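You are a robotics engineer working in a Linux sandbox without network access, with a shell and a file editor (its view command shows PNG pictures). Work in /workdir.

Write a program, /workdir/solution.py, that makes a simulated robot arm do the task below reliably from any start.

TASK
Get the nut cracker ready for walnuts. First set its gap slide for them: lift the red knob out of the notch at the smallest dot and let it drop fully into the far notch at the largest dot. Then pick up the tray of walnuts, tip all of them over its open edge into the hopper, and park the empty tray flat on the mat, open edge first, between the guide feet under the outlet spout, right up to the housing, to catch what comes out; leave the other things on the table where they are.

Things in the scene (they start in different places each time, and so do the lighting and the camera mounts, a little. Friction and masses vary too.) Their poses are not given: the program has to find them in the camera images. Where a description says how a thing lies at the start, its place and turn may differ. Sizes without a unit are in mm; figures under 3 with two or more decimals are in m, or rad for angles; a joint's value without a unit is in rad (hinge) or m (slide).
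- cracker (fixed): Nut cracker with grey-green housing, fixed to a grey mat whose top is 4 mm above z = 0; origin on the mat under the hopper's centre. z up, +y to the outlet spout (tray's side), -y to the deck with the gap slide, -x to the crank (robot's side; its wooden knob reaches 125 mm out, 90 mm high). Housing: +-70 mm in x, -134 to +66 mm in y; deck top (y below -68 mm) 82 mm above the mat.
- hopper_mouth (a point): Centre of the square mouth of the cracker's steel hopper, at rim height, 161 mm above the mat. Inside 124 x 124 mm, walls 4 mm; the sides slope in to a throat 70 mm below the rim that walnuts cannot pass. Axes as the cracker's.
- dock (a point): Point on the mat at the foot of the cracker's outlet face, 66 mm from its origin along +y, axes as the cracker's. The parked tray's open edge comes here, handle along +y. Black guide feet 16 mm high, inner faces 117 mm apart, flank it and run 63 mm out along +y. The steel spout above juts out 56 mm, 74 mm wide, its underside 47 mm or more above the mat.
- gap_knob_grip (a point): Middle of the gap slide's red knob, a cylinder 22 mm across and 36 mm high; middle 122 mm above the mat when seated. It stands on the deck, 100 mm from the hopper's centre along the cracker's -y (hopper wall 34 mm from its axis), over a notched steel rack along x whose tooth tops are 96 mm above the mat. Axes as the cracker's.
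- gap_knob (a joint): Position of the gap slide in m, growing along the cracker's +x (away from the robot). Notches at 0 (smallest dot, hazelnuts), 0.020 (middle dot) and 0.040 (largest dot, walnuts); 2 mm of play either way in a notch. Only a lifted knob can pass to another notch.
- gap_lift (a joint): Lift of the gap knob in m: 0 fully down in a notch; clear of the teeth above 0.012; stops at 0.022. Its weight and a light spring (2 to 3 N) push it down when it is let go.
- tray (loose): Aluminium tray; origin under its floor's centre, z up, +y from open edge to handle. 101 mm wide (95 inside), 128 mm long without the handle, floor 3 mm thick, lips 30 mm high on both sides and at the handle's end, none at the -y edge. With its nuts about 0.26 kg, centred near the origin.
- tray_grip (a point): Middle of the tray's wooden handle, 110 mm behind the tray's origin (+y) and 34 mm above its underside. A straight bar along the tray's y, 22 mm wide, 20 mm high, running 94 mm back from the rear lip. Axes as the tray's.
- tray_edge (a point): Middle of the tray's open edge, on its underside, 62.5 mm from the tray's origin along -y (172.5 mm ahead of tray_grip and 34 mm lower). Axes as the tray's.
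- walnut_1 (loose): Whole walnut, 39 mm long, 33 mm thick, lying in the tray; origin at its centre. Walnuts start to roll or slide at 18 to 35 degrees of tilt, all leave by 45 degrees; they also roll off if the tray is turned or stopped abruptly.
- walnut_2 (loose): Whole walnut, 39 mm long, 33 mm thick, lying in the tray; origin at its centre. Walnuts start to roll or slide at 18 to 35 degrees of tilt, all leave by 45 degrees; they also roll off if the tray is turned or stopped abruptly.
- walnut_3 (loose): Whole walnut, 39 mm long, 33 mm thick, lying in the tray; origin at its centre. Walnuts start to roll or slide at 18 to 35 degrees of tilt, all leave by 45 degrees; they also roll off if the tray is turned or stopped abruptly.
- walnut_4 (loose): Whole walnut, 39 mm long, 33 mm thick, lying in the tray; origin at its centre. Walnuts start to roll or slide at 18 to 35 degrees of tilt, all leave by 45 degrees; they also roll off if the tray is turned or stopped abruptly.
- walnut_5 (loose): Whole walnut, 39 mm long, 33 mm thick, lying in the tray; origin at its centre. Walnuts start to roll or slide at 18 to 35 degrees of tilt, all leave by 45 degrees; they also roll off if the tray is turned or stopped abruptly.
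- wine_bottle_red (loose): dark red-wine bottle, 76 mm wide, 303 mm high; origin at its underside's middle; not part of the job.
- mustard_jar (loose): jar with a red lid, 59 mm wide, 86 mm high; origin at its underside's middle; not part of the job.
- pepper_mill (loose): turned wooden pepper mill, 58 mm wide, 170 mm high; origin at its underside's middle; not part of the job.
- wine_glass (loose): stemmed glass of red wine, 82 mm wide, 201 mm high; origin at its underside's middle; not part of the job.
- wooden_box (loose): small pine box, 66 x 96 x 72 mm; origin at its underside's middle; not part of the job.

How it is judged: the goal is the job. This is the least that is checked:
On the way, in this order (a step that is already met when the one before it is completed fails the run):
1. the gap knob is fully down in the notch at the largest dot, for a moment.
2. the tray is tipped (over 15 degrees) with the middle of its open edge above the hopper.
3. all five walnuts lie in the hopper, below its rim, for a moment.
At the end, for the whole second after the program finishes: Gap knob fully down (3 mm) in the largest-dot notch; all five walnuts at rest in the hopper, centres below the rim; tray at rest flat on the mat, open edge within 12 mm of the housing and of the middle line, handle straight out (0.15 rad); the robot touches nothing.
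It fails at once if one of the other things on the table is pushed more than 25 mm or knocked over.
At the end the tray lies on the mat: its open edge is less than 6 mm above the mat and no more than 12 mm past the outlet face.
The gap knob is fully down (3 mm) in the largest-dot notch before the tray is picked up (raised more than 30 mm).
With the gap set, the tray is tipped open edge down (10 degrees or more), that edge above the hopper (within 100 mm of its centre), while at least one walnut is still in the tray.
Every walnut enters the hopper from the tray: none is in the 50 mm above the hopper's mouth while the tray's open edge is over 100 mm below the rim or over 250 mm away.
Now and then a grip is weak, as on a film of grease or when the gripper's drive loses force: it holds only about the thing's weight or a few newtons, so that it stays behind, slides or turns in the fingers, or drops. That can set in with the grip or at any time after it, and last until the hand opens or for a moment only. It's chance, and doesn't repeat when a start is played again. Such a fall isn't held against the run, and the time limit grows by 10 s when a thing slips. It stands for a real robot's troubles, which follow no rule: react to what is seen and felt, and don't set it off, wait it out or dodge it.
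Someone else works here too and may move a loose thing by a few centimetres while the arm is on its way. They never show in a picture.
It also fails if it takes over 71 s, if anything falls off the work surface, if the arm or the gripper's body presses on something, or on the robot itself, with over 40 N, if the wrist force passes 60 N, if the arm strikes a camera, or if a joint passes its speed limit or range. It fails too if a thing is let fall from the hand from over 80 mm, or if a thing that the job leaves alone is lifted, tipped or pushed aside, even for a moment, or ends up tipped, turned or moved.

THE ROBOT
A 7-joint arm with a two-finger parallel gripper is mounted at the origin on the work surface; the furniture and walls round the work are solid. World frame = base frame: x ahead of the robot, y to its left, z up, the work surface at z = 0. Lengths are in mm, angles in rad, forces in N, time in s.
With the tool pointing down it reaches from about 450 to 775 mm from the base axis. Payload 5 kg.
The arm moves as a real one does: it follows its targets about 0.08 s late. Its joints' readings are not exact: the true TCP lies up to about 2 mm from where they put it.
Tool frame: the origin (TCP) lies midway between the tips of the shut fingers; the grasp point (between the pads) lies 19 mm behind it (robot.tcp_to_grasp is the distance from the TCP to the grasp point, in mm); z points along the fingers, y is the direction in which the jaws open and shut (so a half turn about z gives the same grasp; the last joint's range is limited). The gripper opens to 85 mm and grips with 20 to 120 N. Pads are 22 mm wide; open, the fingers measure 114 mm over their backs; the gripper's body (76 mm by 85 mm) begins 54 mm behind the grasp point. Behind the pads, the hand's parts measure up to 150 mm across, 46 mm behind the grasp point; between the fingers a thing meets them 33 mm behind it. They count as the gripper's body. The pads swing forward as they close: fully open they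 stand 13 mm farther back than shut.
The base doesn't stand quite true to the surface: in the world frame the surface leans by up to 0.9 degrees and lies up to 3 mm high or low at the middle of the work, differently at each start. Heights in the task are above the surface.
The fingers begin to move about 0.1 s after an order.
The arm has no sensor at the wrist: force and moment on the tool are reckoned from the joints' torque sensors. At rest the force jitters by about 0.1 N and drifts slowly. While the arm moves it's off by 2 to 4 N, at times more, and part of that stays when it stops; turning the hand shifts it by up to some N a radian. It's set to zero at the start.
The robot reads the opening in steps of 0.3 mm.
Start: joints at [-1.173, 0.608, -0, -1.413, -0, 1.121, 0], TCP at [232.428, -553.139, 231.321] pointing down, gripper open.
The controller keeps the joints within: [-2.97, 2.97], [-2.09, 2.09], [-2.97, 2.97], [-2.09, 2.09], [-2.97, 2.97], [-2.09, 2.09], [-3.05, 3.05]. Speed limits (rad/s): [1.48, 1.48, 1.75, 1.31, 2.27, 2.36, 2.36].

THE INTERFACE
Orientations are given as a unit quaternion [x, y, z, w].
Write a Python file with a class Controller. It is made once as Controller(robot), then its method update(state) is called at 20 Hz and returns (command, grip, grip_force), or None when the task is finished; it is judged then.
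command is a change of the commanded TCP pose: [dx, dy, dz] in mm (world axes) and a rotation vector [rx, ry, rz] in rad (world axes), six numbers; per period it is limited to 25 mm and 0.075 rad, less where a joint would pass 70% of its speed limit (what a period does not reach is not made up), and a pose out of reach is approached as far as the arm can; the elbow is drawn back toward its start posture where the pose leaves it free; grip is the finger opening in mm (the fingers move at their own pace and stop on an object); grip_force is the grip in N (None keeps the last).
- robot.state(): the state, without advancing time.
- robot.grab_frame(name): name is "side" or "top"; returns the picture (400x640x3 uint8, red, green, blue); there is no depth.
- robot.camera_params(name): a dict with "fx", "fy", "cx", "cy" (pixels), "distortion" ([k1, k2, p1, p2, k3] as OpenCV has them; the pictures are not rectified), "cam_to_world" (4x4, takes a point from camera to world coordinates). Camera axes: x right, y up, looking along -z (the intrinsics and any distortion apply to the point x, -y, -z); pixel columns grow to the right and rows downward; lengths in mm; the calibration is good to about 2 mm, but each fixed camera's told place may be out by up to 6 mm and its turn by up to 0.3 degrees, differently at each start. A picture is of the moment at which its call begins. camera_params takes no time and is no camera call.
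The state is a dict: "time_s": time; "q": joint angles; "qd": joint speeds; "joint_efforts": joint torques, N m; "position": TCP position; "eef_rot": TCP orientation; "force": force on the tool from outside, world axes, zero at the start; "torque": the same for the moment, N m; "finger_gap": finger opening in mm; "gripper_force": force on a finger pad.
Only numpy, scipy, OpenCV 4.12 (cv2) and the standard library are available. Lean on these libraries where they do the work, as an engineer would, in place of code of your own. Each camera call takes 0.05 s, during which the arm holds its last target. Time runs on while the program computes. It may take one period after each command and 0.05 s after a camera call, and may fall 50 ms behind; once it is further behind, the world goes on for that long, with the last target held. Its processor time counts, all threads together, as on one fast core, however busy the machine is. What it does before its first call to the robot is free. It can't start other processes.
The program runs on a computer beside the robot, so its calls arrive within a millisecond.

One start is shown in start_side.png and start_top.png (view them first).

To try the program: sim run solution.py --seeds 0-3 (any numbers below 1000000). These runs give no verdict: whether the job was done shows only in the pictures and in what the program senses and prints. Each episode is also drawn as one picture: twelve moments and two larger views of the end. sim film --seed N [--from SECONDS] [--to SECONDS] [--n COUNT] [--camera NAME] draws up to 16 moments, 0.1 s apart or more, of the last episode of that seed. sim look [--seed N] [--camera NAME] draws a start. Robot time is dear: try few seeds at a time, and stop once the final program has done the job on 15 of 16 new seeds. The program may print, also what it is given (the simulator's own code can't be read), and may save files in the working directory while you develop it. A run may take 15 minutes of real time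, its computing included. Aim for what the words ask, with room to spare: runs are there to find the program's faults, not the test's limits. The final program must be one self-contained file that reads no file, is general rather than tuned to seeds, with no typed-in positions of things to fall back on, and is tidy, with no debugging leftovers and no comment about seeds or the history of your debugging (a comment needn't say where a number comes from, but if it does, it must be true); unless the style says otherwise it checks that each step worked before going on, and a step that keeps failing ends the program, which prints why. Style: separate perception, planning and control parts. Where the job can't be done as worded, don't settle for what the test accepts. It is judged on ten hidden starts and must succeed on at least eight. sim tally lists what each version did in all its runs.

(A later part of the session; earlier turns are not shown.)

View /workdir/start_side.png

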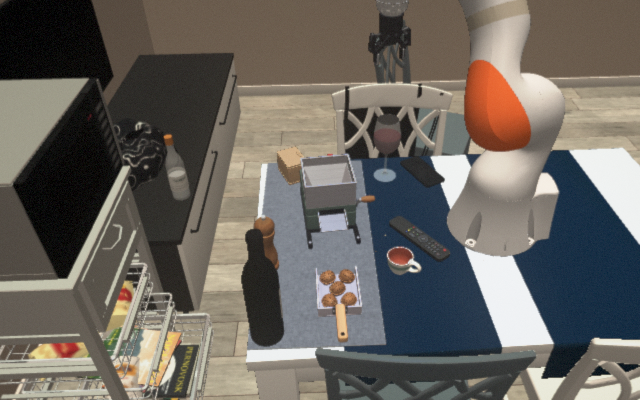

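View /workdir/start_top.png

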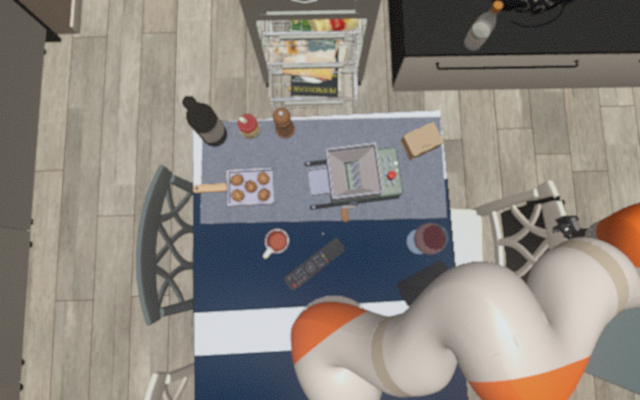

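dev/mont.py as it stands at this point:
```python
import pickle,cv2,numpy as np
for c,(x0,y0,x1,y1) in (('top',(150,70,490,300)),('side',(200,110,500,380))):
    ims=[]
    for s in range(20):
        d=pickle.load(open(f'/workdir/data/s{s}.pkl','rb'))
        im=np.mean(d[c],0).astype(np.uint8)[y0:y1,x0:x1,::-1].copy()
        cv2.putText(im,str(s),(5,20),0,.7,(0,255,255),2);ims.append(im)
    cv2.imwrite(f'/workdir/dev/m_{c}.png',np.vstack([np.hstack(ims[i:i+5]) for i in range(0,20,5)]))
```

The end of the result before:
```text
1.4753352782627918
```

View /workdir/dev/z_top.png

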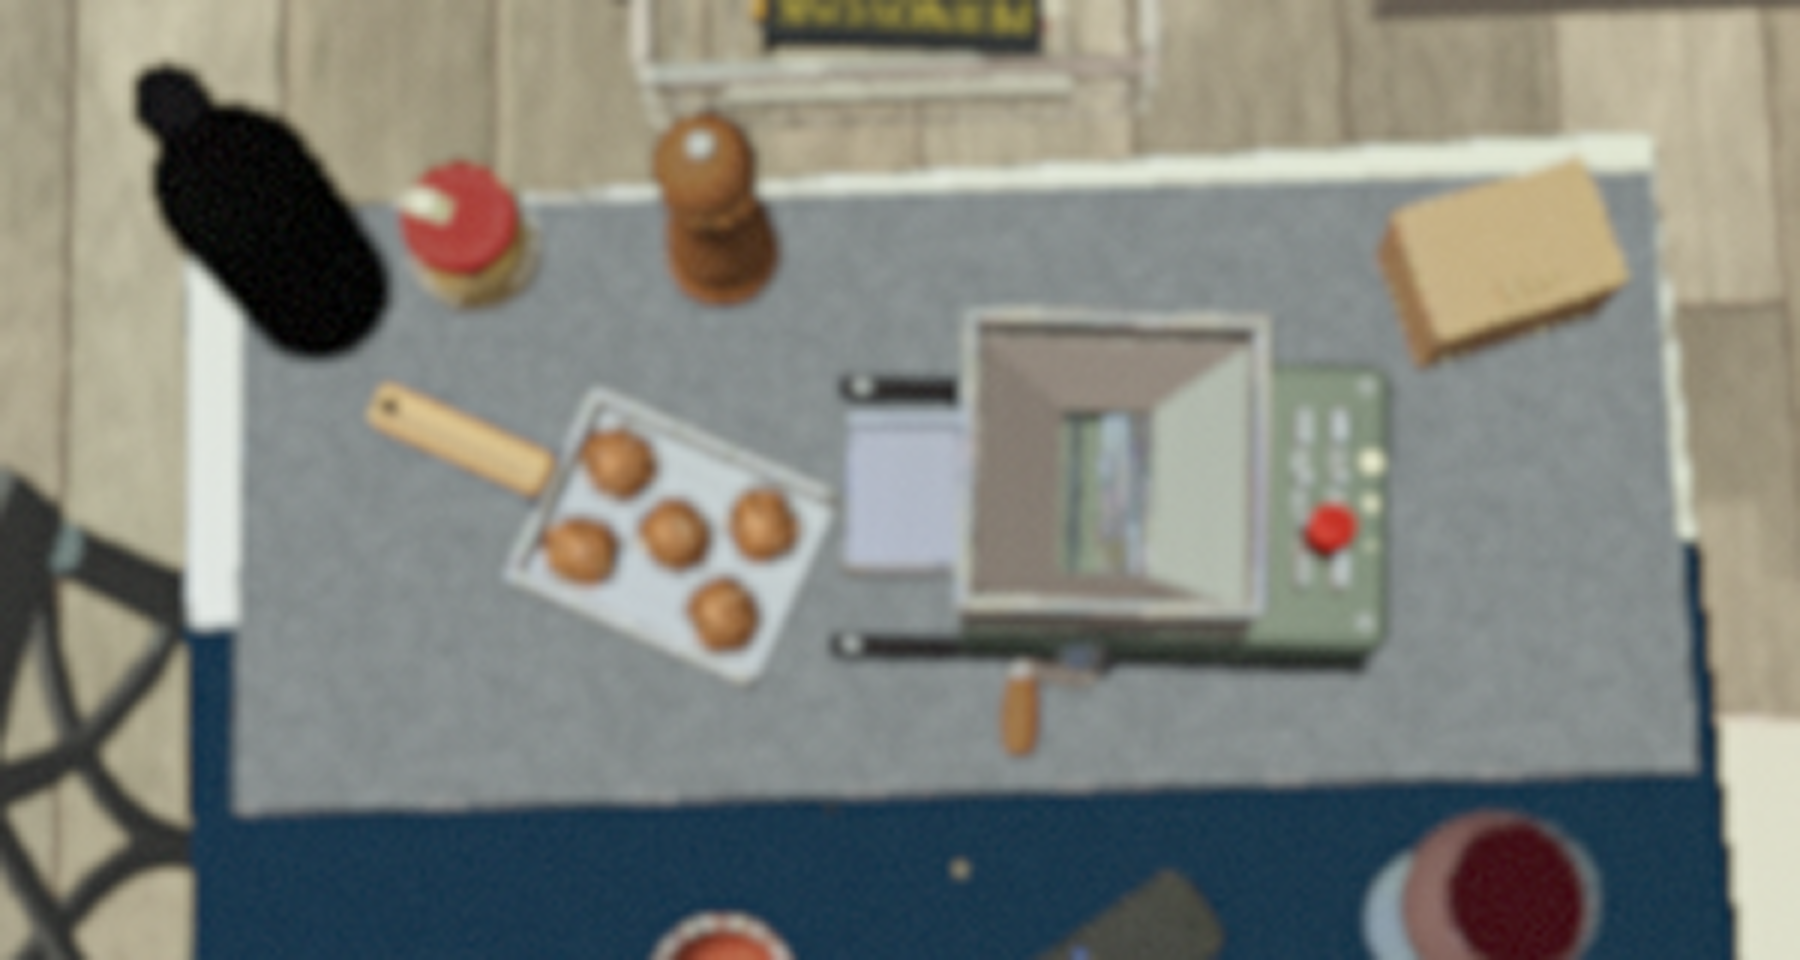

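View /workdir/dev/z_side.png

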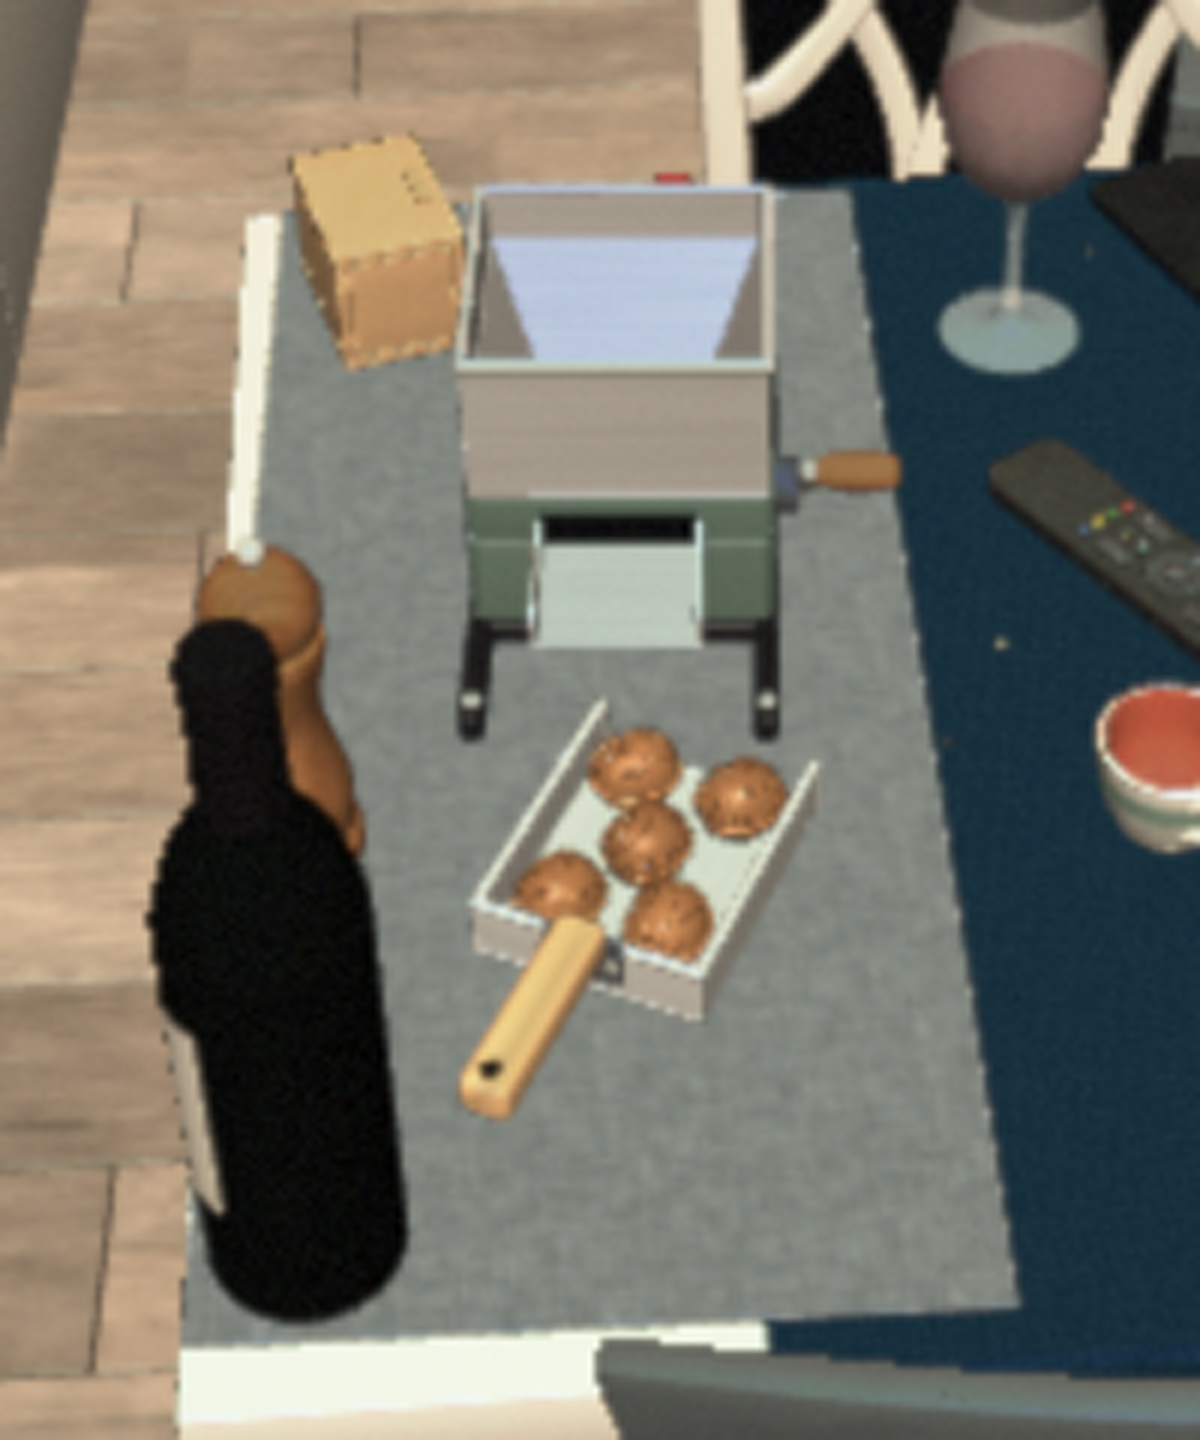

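```bash
cd /workdir; cat > dev/perc.py <<'E'
import cv2
import numpy as np
from scipy.optimize import least_squares
from scipy.spatial.transform import Rotation

MAT_Z = 4.0
RIM_Z = 161.0
KNOB_Y, KNOB_TOP = -100.0, 140.0
NOTCH_SMALL, NOTCH_LARGE = -20.0, 20.0
GRIP_Y, GRIP_Z = 110.0, 34.0


def place(pose, points):
    """World positions of local points for planar poses (x, y, z, yaw); broadcasts."""
    pose, p = np.asarray(pose, float), np.asarray(points, float)
    c, s = np.cos(pose[..., 3]), np.sin(pose[..., 3])
    return np.stack([pose[..., 0] + c * p[..., 0] - s * p[..., 1],
                     pose[..., 1] + s * p[..., 0] + c * p[..., 1],
                     pose[..., 2] + p[..., 2]], -1)


def pose_with(local, world, yaw):
    """Planar poses that put the local point at the world point(s); broadcasts."""
    world, yaw = np.asarray(world, float), np.asarray(yaw, float)
    shape = np.broadcast_shapes(world.shape[:-1], yaw.shape)
    pose = np.concatenate([np.broadcast_to(world, shape + (3,)),
                           np.broadcast_to(yaw, shape)[..., None]], -1)
    pose[..., :3] = place(pose, -np.asarray(local, float))
    return pose


class Camera:
    def __init__(self, params):
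        self.K = np.array([[params["fx"], 0, params["cx"]], [0, params["fy"], params["cy"]], [0, 0, 1]])
        self.distortion = np.asarray(params["distortion"], float)
        to_world = np.asarray(params["cam_to_world"], float)
        self.R = to_world[:3, :3] * [1, -1, -1]
        self.origin = to_world[:3, 3].copy()

    def project(self, points):
        p = (points - self.origin) @ (self.R @ self.K.T)
        return p[..., :2] / p[..., 2:]

    def on_plane(self, pixels, z):
        pixels = np.asarray(pixels, float)
        rays = np.concatenate([pixels, np.ones(pixels.shape[:-1] + (1,))], -1) @ (self.R @ np.linalg.inv(self.K)).T
        return self.origin + rays * (z - self.origin[2]) / rays[..., 2:]


def sample(image, pixels):
    flat = pixels.reshape(-1, pixels.shape[-2], 2).astype(np.float32)
    out = cv2.remap(image, flat, None, cv2.INTER_LINEAR)
    return out.reshape(pixels.shape[:-1] + image.shape[2:])


class View:
    def __init__(self, camera, frames):
        self.camera = camera
        rgb = cv2.undistort(np.mean(frames, 0, dtype=np.float32), camera.K, camera.distortion)
        self.rgb = rgb
        smooth = cv2.GaussianBlur(rgb, (0, 0), 0.7)
        gx = cv2.Sobel(smooth, -1, 1, 0, scale=1 / 8)
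        gy = cv2.Sobel(smooth, -1, 0, 1, scale=1 / 8)
        add = np.ones((1, 3), np.float32) / 3
        self.tensor = cv2.merge([cv2.transform(a * b, add) for a, b in ((gx, gx), (gx, gy), (gy, gy))])

    def across(self, pixels, normals):
        t = sample(self.tensor, pixels)
        nx, ny = normals[..., 0], normals[..., 1]
        a = t[..., 0] * nx * nx + 2 * t[..., 1] * nx * ny + t[..., 2] * ny * ny
        b = t[..., 0] + t[..., 2] - a
        return np.sqrt(np.maximum(a, 0)) - np.sqrt(np.maximum(b, 0))


class Outline:
    def __init__(self, segments, step=7.0):
        points, tangents = [], []
        for a, b in np.asarray(segments, float):
            length = np.linalg.norm(b - a)
            n = max(2, round(length / step))
            points.append(a + (b - a) * ((np.arange(n) + 0.5) / n)[:, None])
            tangents.append(np.tile((b - a) / length, (n, 1)))
        self.points, self.tangents = np.vstack(points), np.vstack(tangents)

    def project(self, camera, poses):
        poses = np.asarray(poses)[..., None, :]
        pixels = camera.project(place(poses, self.points))
        d = camera.project(place(poses, self.points + self.tangents)) - pixels
        d /= np.linalg.norm(d, axis=-1, keepdims=True)
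        return pixels, d[..., ::-1] * [1, -1]

    def score(self, view, poses):
        return np.clip(view.across(*self.project(view.camera, poses)) / 8, -0.5, 1).mean(-1)

    def refine(self, view, pose):
        pose = np.array(pose, float)
        for reach in (3.0, 2.0, 1.5, 1.5):
            pixels, normals = self.project(view.camera, pose)
            offsets = np.arange(-reach, reach + 0.01, 0.125)
            strength = view.across(pixels[:, None] + offsets[:, None] * normals[:, None], normals[:, None])
            best = strength.argmax(1)
            good = (best > 0) & (best < len(offsets) - 1) & (strength.max(1) > 2.5)
            if good.sum() < 10:
                break
            edges = (pixels + offsets[best, None] * normals)[good]

            def residual(v):
                p = view.camera.project(place([v[0], v[1], pose[2], v[2]], self.points[good]))
                return ((p - edges) * normals[good]).sum(1)
            pose[[0, 1, 3]] = least_squares(residual, pose[[0, 1, 3]], loss="soft_l1", f_scale=0.5,
                                            x_scale=[1, 1, 0.01], max_nfev=12).x
        return pose


def mirrored(segments):
    return segments + [[(-x, y, z) for x, y, z in s] for s in segments]

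RIM = mirrored([[(64, -62, 161), (64, 62, 161)]]) + [[(-62, y, 161), (62, y, 161)] for y in (-64, 64)]
CRACKER = Outline(RIM + mirrored([[(70, 80, 12), (70, 127, 12)], [(58.5, 80, 12), (58.5, 127, 12)]]))
TRAY = Outline(mirrored([[(49, -60, 30), (49, 62, 30)], [(11, 68, 42), (11, 155, 42)], [(14, 64, 30), (49, 64, 30)]])
               + [[(-10, 157, 42), (10, 157, 42)], [(-47, -62.5, 3), (47, -62.5, 3)]])

def red_spots(view):
    r, g, b = cv2.split(view.rgb)
    mask = ((r > 110) & (r > 1.8 * g) & (r > 1.8 * b)).astype(np.uint8)
    _, _, stats, centres = cv2.connectedComponentsWithStats(mask)
    return centres[(stats[:, 4] > 20) & (stats[:, 4] < 130)]

def around(pose, reach, step, turn, turn_step):
    d = np.arange(-reach, reach + 1e-6, step)
    a = np.arange(-turn, turn + 1e-6, turn_step)
    return pose + np.stack(np.meshgrid(d, d, [0], a), -1).reshape(-1, 4)

def best(outline, view, poses):
    return poses[outline.score(view, poses).argmax()]

def find_cracker(view):
    knobs = view.camera.on_plane(red_spots(view), MAT_Z + KNOB_TOP - 4)
    poses = pose_with((NOTCH_SMALL, KNOB_Y, KNOB_TOP - 4), knobs[:, None], np.arange(-1.5, 1.5, 0.02)).reshape(-1, 4)
    p = best(CRACKER, view, poses)
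    return CRACKER.refine(view, best(CRACKER, view, around(p, 6, 2, 0.06, 0.02)))

def find_tray(view):
    r, g, b = cv2.split(view.rgb)
    wood = cv2.morphologyEx((r + g) / 2 - b, cv2.MORPH_TOPHAT, np.ones((15, 15), np.uint8))
    mask = cv2.erode((wood > 25).astype(np.uint8), np.ones((3, 3), np.uint8))
    px = np.argwhere(mask[::2, ::2])[:, ::-1] * 2
    g = view.camera.on_plane(px, MAT_Z + 44)
    g = g[(g[:,0]>300)&(g[:,0]<800)&(abs(g[:,1])<550)]
    poses = pose_with((0, GRIP_Y, 44), g[:, None], np.arange(-1.5, 1.5, 0.06)).reshape(-1, 4)
    p = best(TRAY, view, poses)
    return TRAY.refine(view, best(TRAY, view, around(p, 6, 2, 0.06, 0.02)))
E
cat > dev/t1.py <<'E'
import sys,pickle,time; sys.path.insert(0,'dev')
from perc import *
np.set_printoptions(precision=3,suppress=True,linewidth=200)
acc={}
for s in range(20):
    d=pickle.load(open(f'data/s{s}.pkl','rb'))
    t0=time.process_time()
    T=View(Camera(d['top_p']),d['top']);S=View(Camera(d['side_p']),d['side'])
    c=find_cracker(T); cs=CRACKER.refine(S,best(CRACKER,S,around(c,21,3,0.02,0.02)))
    t=find_tray(T); ts=TRAY.refine(S,best(TRAY,S,around(t+cs-c,12,3,0.02,0.02)))
    print(s,c,(cs-c)[[0,1,3]],'%.2f %.2f'%(CRACKER.score(T,c),CRACKER.score(S,cs)),t,(ts-t)[[0,1,3]],'%.2f %.2f'%(TRAY.score(T,t),TRAY.score(S,ts)),'%.2f'%(time.process_time()-t0))
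    for nm,V,p,zs in (('ct',T,c,(16,82,161)),('cs',S,cs,(16,82,161)),('tt',T,t,(3,30,44)),('ts',S,ts,(3,30,44))):
        for z in zs:
            X,Y=np.meshgrid(np.arange(-100,100,.5),np.arange(-160,180,.5))
            acc.setdefault((nm,z),[]).append(sample(V.rgb,V.camera.project(place(p,np.stack([X,Y,0*X+z],-1)))))
ims=[]
for k,v in acc.items():
    im=np.mean(v,0).astype(np.uint8)[...,::-1].copy()
    for x in range(-100,100,10): cv2.line(im,((x+100)*2,0),((x+100)*2,12 if x%50==0 else 5),(0,255,255))
    for y in range(-160,180,10): cv2.line(im,(0,(y+160)*2),(12 if y%50==0 else 5,(y+160)*2),(0,255,255))
    cv2.putText(im,str(k),(20,35),0,.6,(0,255,255),1);ims.append(im)
cv2.imwrite('dev/avg_c.png',np.vstack([np.hstack(ims[:3]),np.hstack(ims[3:6])]))
cv2.imwrite('dev/avg_t.png',np.vstack([np.hstack(ims[6:9]),np.hstack(ims[9:])]))
E
python3 dev/t1.py
```

View /workdir/dev/avg_c.png

View /workdir/dev/avg_t.png

```text
0 [ 489.969 -121.837    4.      -0.111] [-4.279 20.838  0.006] 0.87 0.88 [467.879 237.017   4.      0.672] [-1.77   7.817  0.06 ] 0.80 0.80 0.40
1 [460.749 -38.852   4.      0.275] [ 8.506 -5.44   0.026] 0.92 0.88 [477.25  259.296   4.      0.388] [ 7.415 -4.172  0.036] 0.86 0.77 0.28
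2 [465.498 -51.405   4.     -0.087] [ 3.921 21.67  -0.008] 0.89 0.85 [469.367 157.951   4.     -0.414] [-5.341 10.27  -0.057] 0.80 0.74 0.26
3 [ 431.919 -107.402    4.       0.102] [3.552 3.542 0.014] 0.86 0.92 [431.082 256.572   4.      0.216] [2.979 9.201 0.016] 0.78 0.79 0.30
4 [454.654 -36.73    4.     -0.069] [ 8.605 -2.974  0.005] 0.81 0.90 [441.021 211.072   4.     -0.05 ] [ 4.447 -4.225 -0.005] 0.83 0.69 0.38
5 [ 454.892 -143.04     4.      -0.006] [ 2.239  9.653 -0.001] 0.92 0.83 [489.269 129.441   4.     -0.79 ] [-4.223 -0.342 -0.004] 0.77 0.55 0.30
6 [429.623 -42.134   4.      0.083] [3.699 3.859 0.008] 0.80 0.90 [443.004 251.656   4.      0.078] [  7.483 -10.629   0.024] 0.79 0.66 0.24
7 [478.605 -62.255   4.     -0.023] [2.753 7.232 0.002] 0.93 0.91 [440.468 172.953   4.      0.294] [5.479 5.986 0.039] 0.84 0.74 0.27
8 [450.458 -82.353   4.      0.202] [ 3.912 -0.006  0.027] 0.90 0.91 [468.884 146.403   4.      0.048] [-3.7   -1.068 -0.019] 0.81 0.65 0.24
9 [ 454.796 -136.466    4.      -0.096] [-1.531 15.827  0.   ] 0.89 0.96 [496.156  98.531   4.      0.492] [ 0.493 15.324  0.041] 0.87 0.74 0.31
10 [444.207 -66.295   4.      0.177] [ 6.612 11.018  0.041] 0.91 0.88 [471.071 261.526   4.      0.913] [7.537 6.116 0.06 ] 0.82 0.78 0.22
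11 [ 443.01 -151.52    4.     -0.1 ] [18.847  1.727 -0.012] 0.91 0.78 [471.697 205.72    4.     -0.086] [17.874 -2.669  0.006] 0.83 0.75 0.31
12 [438.867 -85.798   4.     -0.052] [ 5.165 -3.265 -0.005] 0.87 0.90 [424.669 252.921   4.      0.221] [-0.721  1.553 -0.016] 0.80 0.79 0.27
13 [447.41  -10.106   4.     -0.013] [-7.928 -2.945  0.039] 0.76 0.94 [475.635 226.261   4.     -0.348] [-13.412  -8.479   0.006] 0.81 0.76 0.24
14 [437.712  32.72    4.      0.207] [11.58  -1.534  0.015] 0.78 0.93 [467.406 272.313   4.      0.42 ] [11.363  0.902  0.034] 0.79 0.75 0.31
15 [462.043  28.963   4.     -0.093] [-0.447 11.257 -0.007] 0.71 0.91 [479.078 234.578   4.      0.253] [4.172 1.466 0.047] 0.82 0.79 0.25
16 [457.326  -3.871   4.     -0.046] [11.566  1.32   0.   ] 0.80 0.90 [428.08  248.898   4.     -0.357] [ 5.587  8.253 -0.053] 0.72 0.79 0.26
17 [ 443.546 -162.049    4.       0.036] [  5.06  -10.05   -0.003] 0.90 0.88 [451.69  173.639   4.     -0.211] [-3.4   -9.65  -0.049] 0.82 0.74 0.23
18 [ 447.898 -136.839    4.      -0.09 ] [ 0.403  2.234 -0.006] 0.90 0.89 [459.612  96.711   4.      0.17 ] [3.506 2.573 0.043] 0.84 0.76 0.33
19 [480.302 -58.275   4.     -0.095] [10.718 -1.231  0.036] 0.80 0.88 [449.303 189.257   4.      0.041] [  3.239 -11.388  -0.016] 0.82 0.63 0.23
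```

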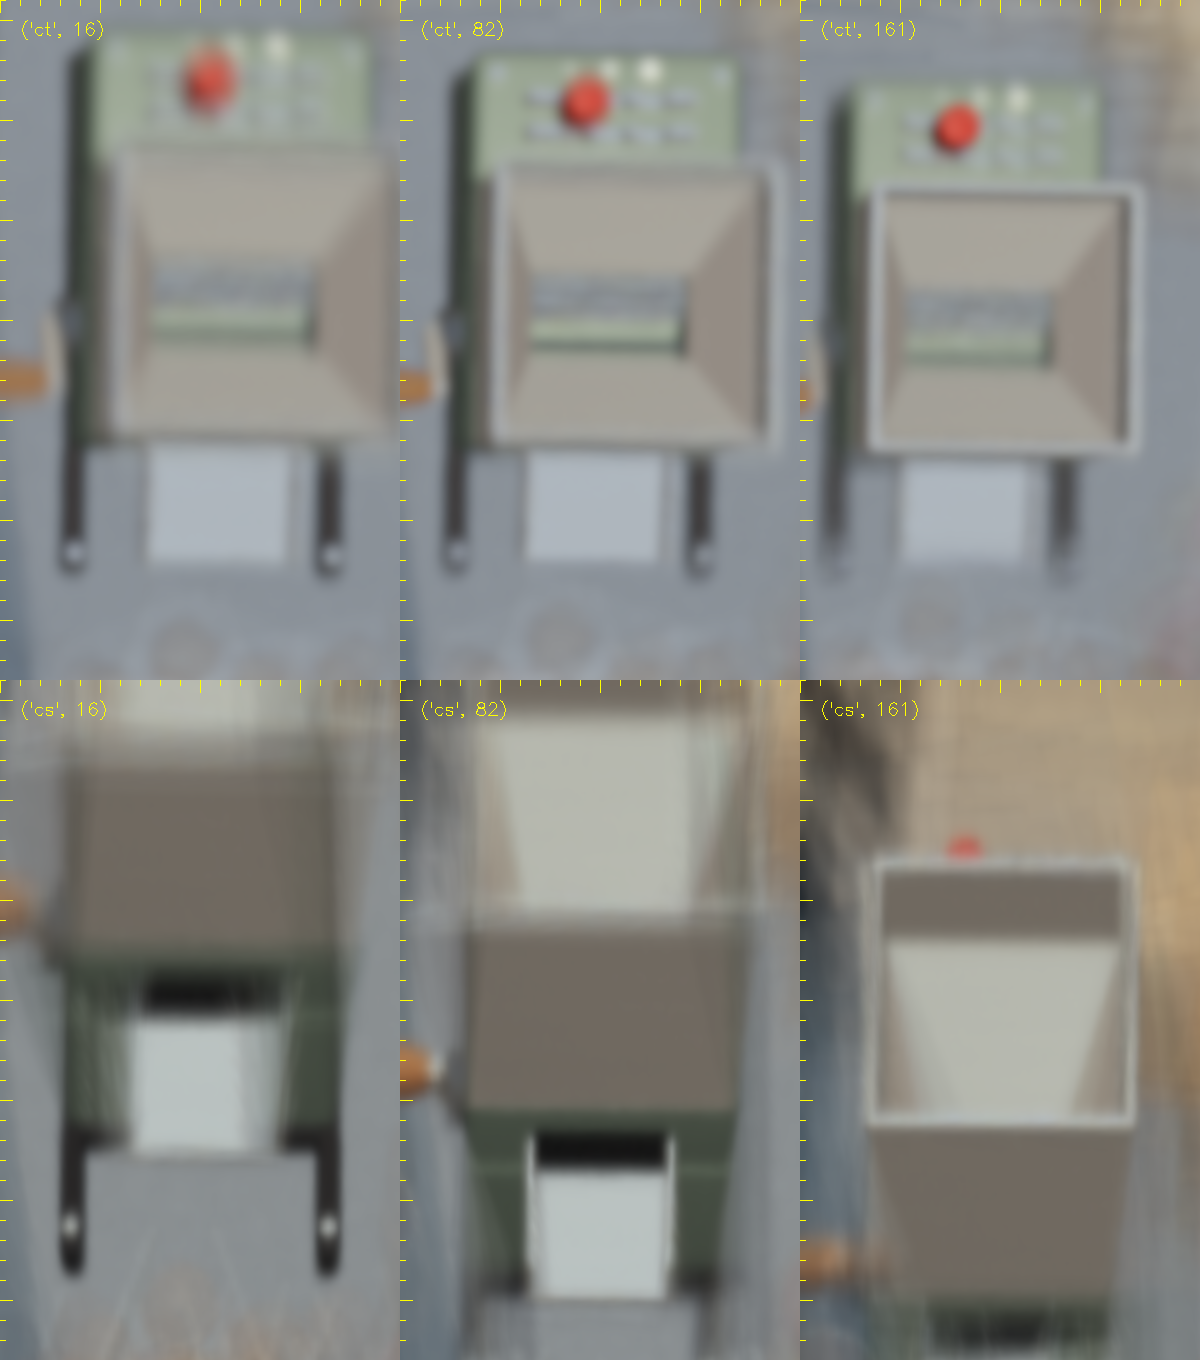

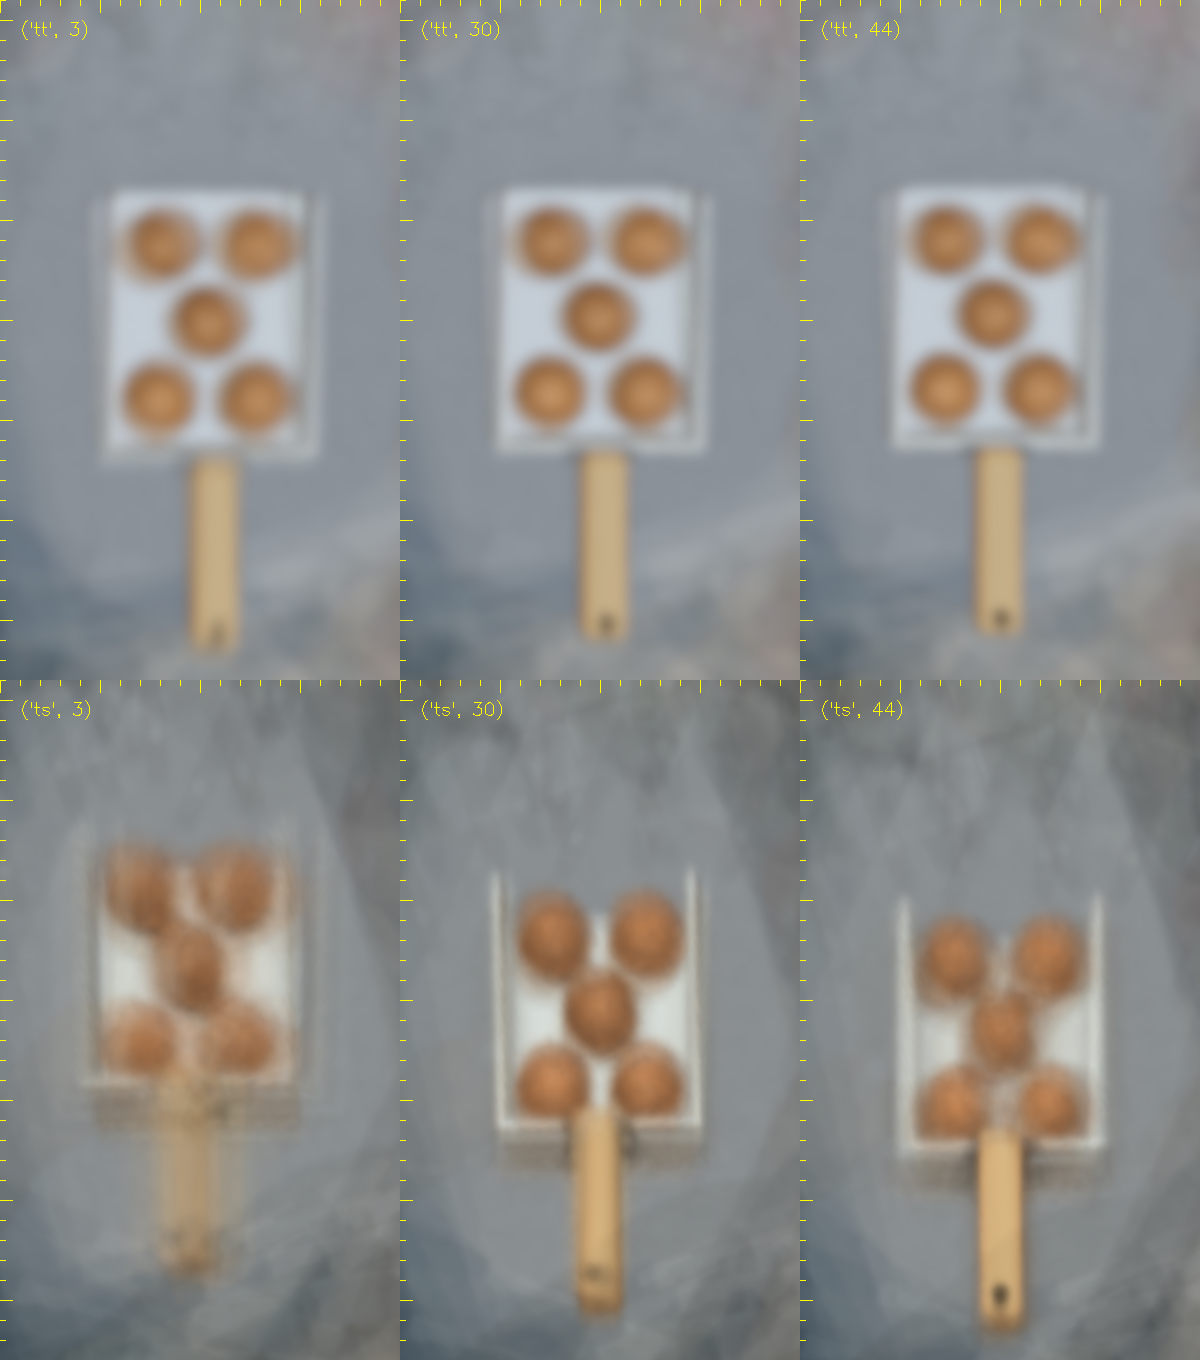

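```bash
cd /workdir; python3 - <<'E'
t=open('dev/perc.py').read()
t=t[:t.index('def sample(')].replace('least_squares','minimize')
t+='''
LIGHT, WOOD, GREEN, RED = range(4)


class View:
    """An undistorted picture, as colour contrasts that depend little on the lighting."""
    ZOOM = 2

    def __init__(self, camera, frames):
        self.camera = camera
        self.rgb = cv2.undistort(np.mean(frames, 0, dtype=np.float32), camera.K, camera.distortion)
        r, g, b = cv2.split(cv2.GaussianBlur(self.rgb, (0, 0), 0.6))
        grey = (r + g + b) / 3 + 30
        self.maps = [np.log(grey), ((r + g) / 2 - b) / grey, 2 * (g - (r + b) / 2) / grey, (r - g) / grey]
        self.fine = cv2.resize(cv2.merge(self.maps), None, fx=self.ZOOM, fy=self.ZOOM, interpolation=cv2.INTER_CUBIC)

    def at(self, points):
        """The contrasts seen at world points (..., n, 3) -> (..., n, 4)."""
        pixels = (self.camera.project(points) + 0.5) * self.ZOOM - 0.5
        grid = pixels.reshape(-1, points.shape[-2], 2).astype(np.float32)
        return cv2.remap(self.fine, grid, None, cv2.INTER_LINEAR).reshape(points.shape[:-1] + (4,))


def step(a, b, outward, channel, spacing=8.0):
    """Probes along the line a-b, where the channel falls in the direction `outward`."""
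    a, b, outward = np.array(a, float), np.array(b, float), np.array(outward, float)
    line = np.linspace(a, b, 1 + round(np.linalg.norm(b - a) / spacing))
    return [(p - outward, p + outward, channel) for p in line]


def stripe(a, b, across, channel, dark=False):
    """Probes along the line a-b, where the channel is higher (or lower) than on both sides."""
    probes = []
    for half in (np.array(across) / 2, -np.array(across) / 2):
        probes += step(a + half, b + half, -half if dark else half, channel)
    return probes


def spot(centre, radius, channel, dark=False):
    return [p for across in ((radius, 0, 0), (0, radius, 0), (0.7 * radius, 0.7 * radius, 0), (0.7 * radius, -0.7 * radius, 0))
            for p in stripe(centre, centre, across, channel, dark)]


def mirrored(probes):
    return probes + [(high * [-1, 1, 1], low * [-1, 1, 1], channel) for high, low, channel in probes]


class Pattern:
    def __init__(self, probes):
        high, low, self.channels = map(np.array, zip(*probes))
        self.points = np.vstack([high, low])

    def score(self, view, poses, lean=(0, 0), scale=0.15):
        points = place(np.asarray(poses)[..., None, :], self.points)
        points[..., :2] += self.points[:, 2:] * lean
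        seen, n = view.at(points), len(self.channels)
        contrast = (seen[..., :n, :] - seen[..., n:, :])[..., np.arange(n), self.channels]
        return np.tanh(contrast / scale).mean(-1)

    def best(self, view, poses):
        scores = np.concatenate([self.score(view, poses[i:i + 2000]) for i in range(0, len(poses), 2000)])
        return poses[scores.argmax()]

    def refine(self, view, pose, leaning=False):
        def unpack(v):
            return pose + [v[0], v[1], 0, v[2] / 100], (v[3:] / 150 if leaning else (0, 0))
        def cost(v):
            return -self.score(view, *unpack(v), scale=0.5) + 0.0005 * np.sum(v[3:] ** 2)
        n = 5 if leaning else 3
        v = minimize(cost, np.zeros(n), method="Nelder-Mead", options=dict(initial_simplex=np.vstack([np.zeros(n), 1.5 * np.eye(n)]), xatol=0.05, fatol=1e-3)).x
        return unpack(v)


RIM = (mirrored(stripe((64, -56, 161), (64, 56, 161), (5, 0, 0), LIGHT))
       + stripe((-56, 64, 161), (56, 64, 161), (0, 5, 0), LIGHT)
       + stripe((-56, -64, 161), (56, -64, 161), (0, 5, 0), LIGHT))
FEET = mirrored(step((70, 84, 8), (70, 124, 8), (-3, 0, 0), LIGHT) + step((58.5, 84, 8), (58.5, 124, 8), (3, 0, 0), LIGHT))
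DECK = (step((70, -128, 82), (70, -84, 82), (3, 0, 0), GREEN, 4) + step((-60, -134, 82), (60, -134, 82), (0, -3, 0), GREEN)
        + step((-70, -128, 82), (-70, -76, 82), (-3, 0, 0), LIGHT) + spot((20, -125, 82), 7, LIGHT))
CRACKER = {"top": Pattern(RIM + FEET + DECK), "side": Pattern(RIM + FEET)}
HANDLE = (mirrored(step((11, 72, 36), (11, 150, 36), (4, 0, 0), WOOD, 5)) + spot((0, 147, 44), 6, LIGHT, dark=True))
LIPS = mirrored(stripe((49, -56, 30), (49, 56, 30), (5, 0, 0), LIGHT) + stripe((20, 64, 30), (44, 64, 30), (0, 5, 0), LIGHT))
TRAY = {"top": Pattern(HANDLE + LIPS + step((-40, -62.5, 3), (40, -62.5, 3), (0, -3, 0), LIGHT) + step((-6, 157, 44), (6, 157, 44), (0, 4, 0), WOOD, 4)),
        "side": Pattern(HANDLE + LIPS + step((-6, 157, 24), (6, 157, 24), (0, 4, 0), WOOD, 4))}

def red_spots(view):
    r, g, b = cv2.split(view.rgb)
    mask = ((r > 110) & (r > 1.8 * g) & (r > 1.8 * b)).astype(np.uint8)
    _, _, stats, centres = cv2.connectedComponentsWithStats(mask)
    return centres[(stats[:, 4] > 20) & (stats[:, 4] < 130)]

def around(pose, reach, step, turn, turn_step):
    d = np.arange(-reach, reach + 1e-6, step)
    a = np.arange(-turn, turn + 1e-6, turn_step)
    return pose + np.stack(np.meshgrid(d, d, [0], a), -1).reshape(-1, 4)

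def find_cracker(view):
    P=CRACKER['top']
    knobs = view.camera.on_plane(red_spots(view), MAT_Z + KNOB_TOP - 4)
    poses = pose_with((NOTCH_SMALL, KNOB_Y, KNOB_TOP - 4), knobs[:, None], np.arange(-1.5, 1.5, 0.02)).reshape(-1, 4)
    p = P.best(view, poses)
    return P.refine(view, P.best(view, around(p, 6, 2, 0.06, 0.02)),True)

def find_tray(view):
    P=TRAY['top']
    r, g, b = cv2.split(view.rgb)
    wood = cv2.morphologyEx((r + g) / 2 - b, cv2.MORPH_TOPHAT, np.ones((15, 15), np.uint8))
    mask = cv2.erode((wood > 25).astype(np.uint8), np.ones((3, 3), np.uint8))
    px = np.argwhere(mask[::2, ::2])[:, ::-1] * 2
    g = view.camera.on_plane(px, MAT_Z + 44)
    g = g[(g[:,0]>300)&(g[:,0]<800)&(abs(g[:,1])<550)]
    poses = pose_with((0, GRIP_Y, 44), g[:, None], np.arange(-1.5, 1.5, 0.06)).reshape(-1, 4)
    p = P.best(view, poses)
    return P.refine(view, P.best(view, around(p, 10, 2, 0.06, 0.02)))[0]
'''
open('dev/perc.py','w').write(t)
t=open('dev/t1.py').read()
a=t.index("    c=find_cr");b=t.index("    for nm,V")
t=t[:a]+'''    c,l=find_cracker(T); cs,ls=CRACKER['side'].refine(S,CRACKER['side'].best(S,around(c,27,3,0.02,0.02)),True)
    t=find_tray(T); ts=TRAY['side'].refine(S,TRAY['side'].best(S,around(t+cs-c,16,2,0.04,0.02)))[0]
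    print(s,c,(cs-c)[[0,1,3]],l*150,ls*150,'%.2f %.2f'%(CRACKER['top'].score(T,c,l),CRACKER['side'].score(S,cs,ls)),(ts-t)[[0,1,3]],'%.2f %.2f'%(TRAY['top'].score(T,t),TRAY['side'].score(S,ts)),'%.2f'%(time.process_time()-t0))
'''+t[b:].replace("sample(V.rgb,V.camera.project(place(p,np.stack([X,Y,0*X+z],-1))))","cv2.remap(V.rgb,V.camera.project(place(p,np.stack([X,Y,0*X+z],-1))).astype(np.float32),None,cv2.INTER_CUBIC)")
open('dev/t1.py','w').write(t)
E
python3 dev/t1.py
```

View /workdir/dev/avg_c.png

View /workdir/dev/avg_t.png

```text
0 [ 492.458 -117.287    4.      -0.099] [-5.101 11.862  0.01 ] [ 0.973 -1.015] [ 0.707 -0.019] 0.65 0.63 [-8.201  4.668  0.013] 0.64 0.89 0.53
1 [463.251 -40.122   4.      0.286] [ 3.401 -9.579 -0.007] [ 1.407 -0.451] [1.083 0.447] 0.59 0.57 [ 2.767 -7.763 -0.004] 0.65 0.89 0.52
2 [468.203 -46.99    4.     -0.065] [ 3.606 15.4   -0.003] [ 0.269 -1.274] [0.184 0.141] 0.57 0.64 [ 1.117  9.339 -0.008] 0.63 0.89 0.44
3 [ 436.416 -109.315    4.       0.136] [-0.902  0.665 -0.012] [-1.497 -0.559] [-1.621  0.084] 0.60 0.66 [-1.256  3.763 -0.017] 0.61 0.88 0.51
4 [455.892 -38.385   4.     -0.07 ] [ 7.834 -5.051  0.007] [ 1.553 -0.158] [ 1.565 -0.706] 0.57 0.61 [ 5.058 -5.237  0.002] 0.65 0.77 0.53
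5 [ 457.18  -143.823    4.       0.008] [3.072 5.836 0.01 ] [ 0.244 -1.77 ] [-0.109 -0.254] 0.59 0.59 [-1.362  3.444  0.003] 0.63 0.58 0.48
6 [431.376 -43.199   4.      0.086] [ 0.421  0.352 -0.006] [ 1.513 -1.199] [0.521 0.238] 0.51 0.64 [ 0.379  2.071 -0.017] 0.62 0.84 0.42
7 [480.665 -62.482   4.     -0.009] [ 1.44   3.378 -0.001] [-0.089 -2.248] [-0.31   0.664] 0.55 0.53 [ 0.154  1.869 -0.004] 0.63 0.89 0.49
8 [453.609 -84.385   4.      0.217] [-1.509 -2.954 -0.004] [ 0.726 -0.261] [ 0.104 -0.413] 0.62 0.66 [-2.867 -0.758 -0.006] 0.62 0.73 0.46
9 [ 455.991 -138.99     4.      -0.093] [-1.685 13.81   0.008] [ 1.643 -0.68 ] [ 1.198 -0.28 ] 0.55 0.66 [-4.443 10.904  0.006] 0.65 0.87 0.51
10 [446.984 -67.49    4.      0.191] [1.221 7.116 0.007] [ 0.992 -0.916] [ 0.72  -0.188] 0.57 0.59 [-1.515  4.652  0.017] 0.62 0.81 0.42
11 [ 446.073 -149.206    4.      -0.085] [20.254  0.369  0.009] [0.501 0.496] [-0.402  0.058] 0.62 0.47 [17.905  3.541  0.001] 0.66 0.81 0.51
12 [442.157 -88.182   4.     -0.029] [ 4.503 -6.182  0.001] [-0.672 -0.596] [-1.03   0.226] 0.59 0.63 [ 1.069 -1.783 -0.002] 0.68 0.88 0.49
13 [450.42   -9.287   4.      0.005] [-12.571  -8.219   0.004] [ 0.503 -0.874] [ 0.781 -0.01 ] 0.50 0.68 [-14.114  -6.869  -0.006] 0.61 0.90 0.50
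14 [440.759  31.48    4.      0.226] [ 7.833 -4.295 -0.008] [-0.218 -0.363] [-1.234 -0.932] 0.59 0.69 [ 6.751 -4.012 -0.01 ] 0.63 0.90 0.55
15 [464.394  28.347   4.     -0.083] [-0.848  7.66   0.001] [ 0.623 -0.547] [0.395 0.078] 0.51 0.76 [-2.689  3.301 -0.001] 0.68 0.90 0.53
16 [459.423  -5.792   4.     -0.035] [10.678 -1.463 -0.   ] [0.895 0.162] [0.037 0.062] 0.49 0.62 [ 9.178  2.42  -0.007] 0.61 0.88 0.45
17 [ 446.904 -164.08     4.       0.054] [  4.159 -12.699   0.001] [-0.014 -0.815] [-0.645 -0.123] 0.59 0.59 [  1.941 -12.842  -0.005] 0.63 0.89 0.43
18 [ 451.503 -137.949    4.      -0.069] [-1.278 -1.733 -0.008] [-1.1   -1.651] [-0.378  0.5  ] 0.65 0.60 [-2.391 -0.381 -0.   ] 0.64 0.91 0.53
19 [483.782 -59.165   4.     -0.076] [ 4.273 -4.96  -0.002] [-0.903 -1.561] [-0.297  0.356] 0.55 0.71 [ 3.25  -6.331  0.   ] 0.62 0.80 0.44
```

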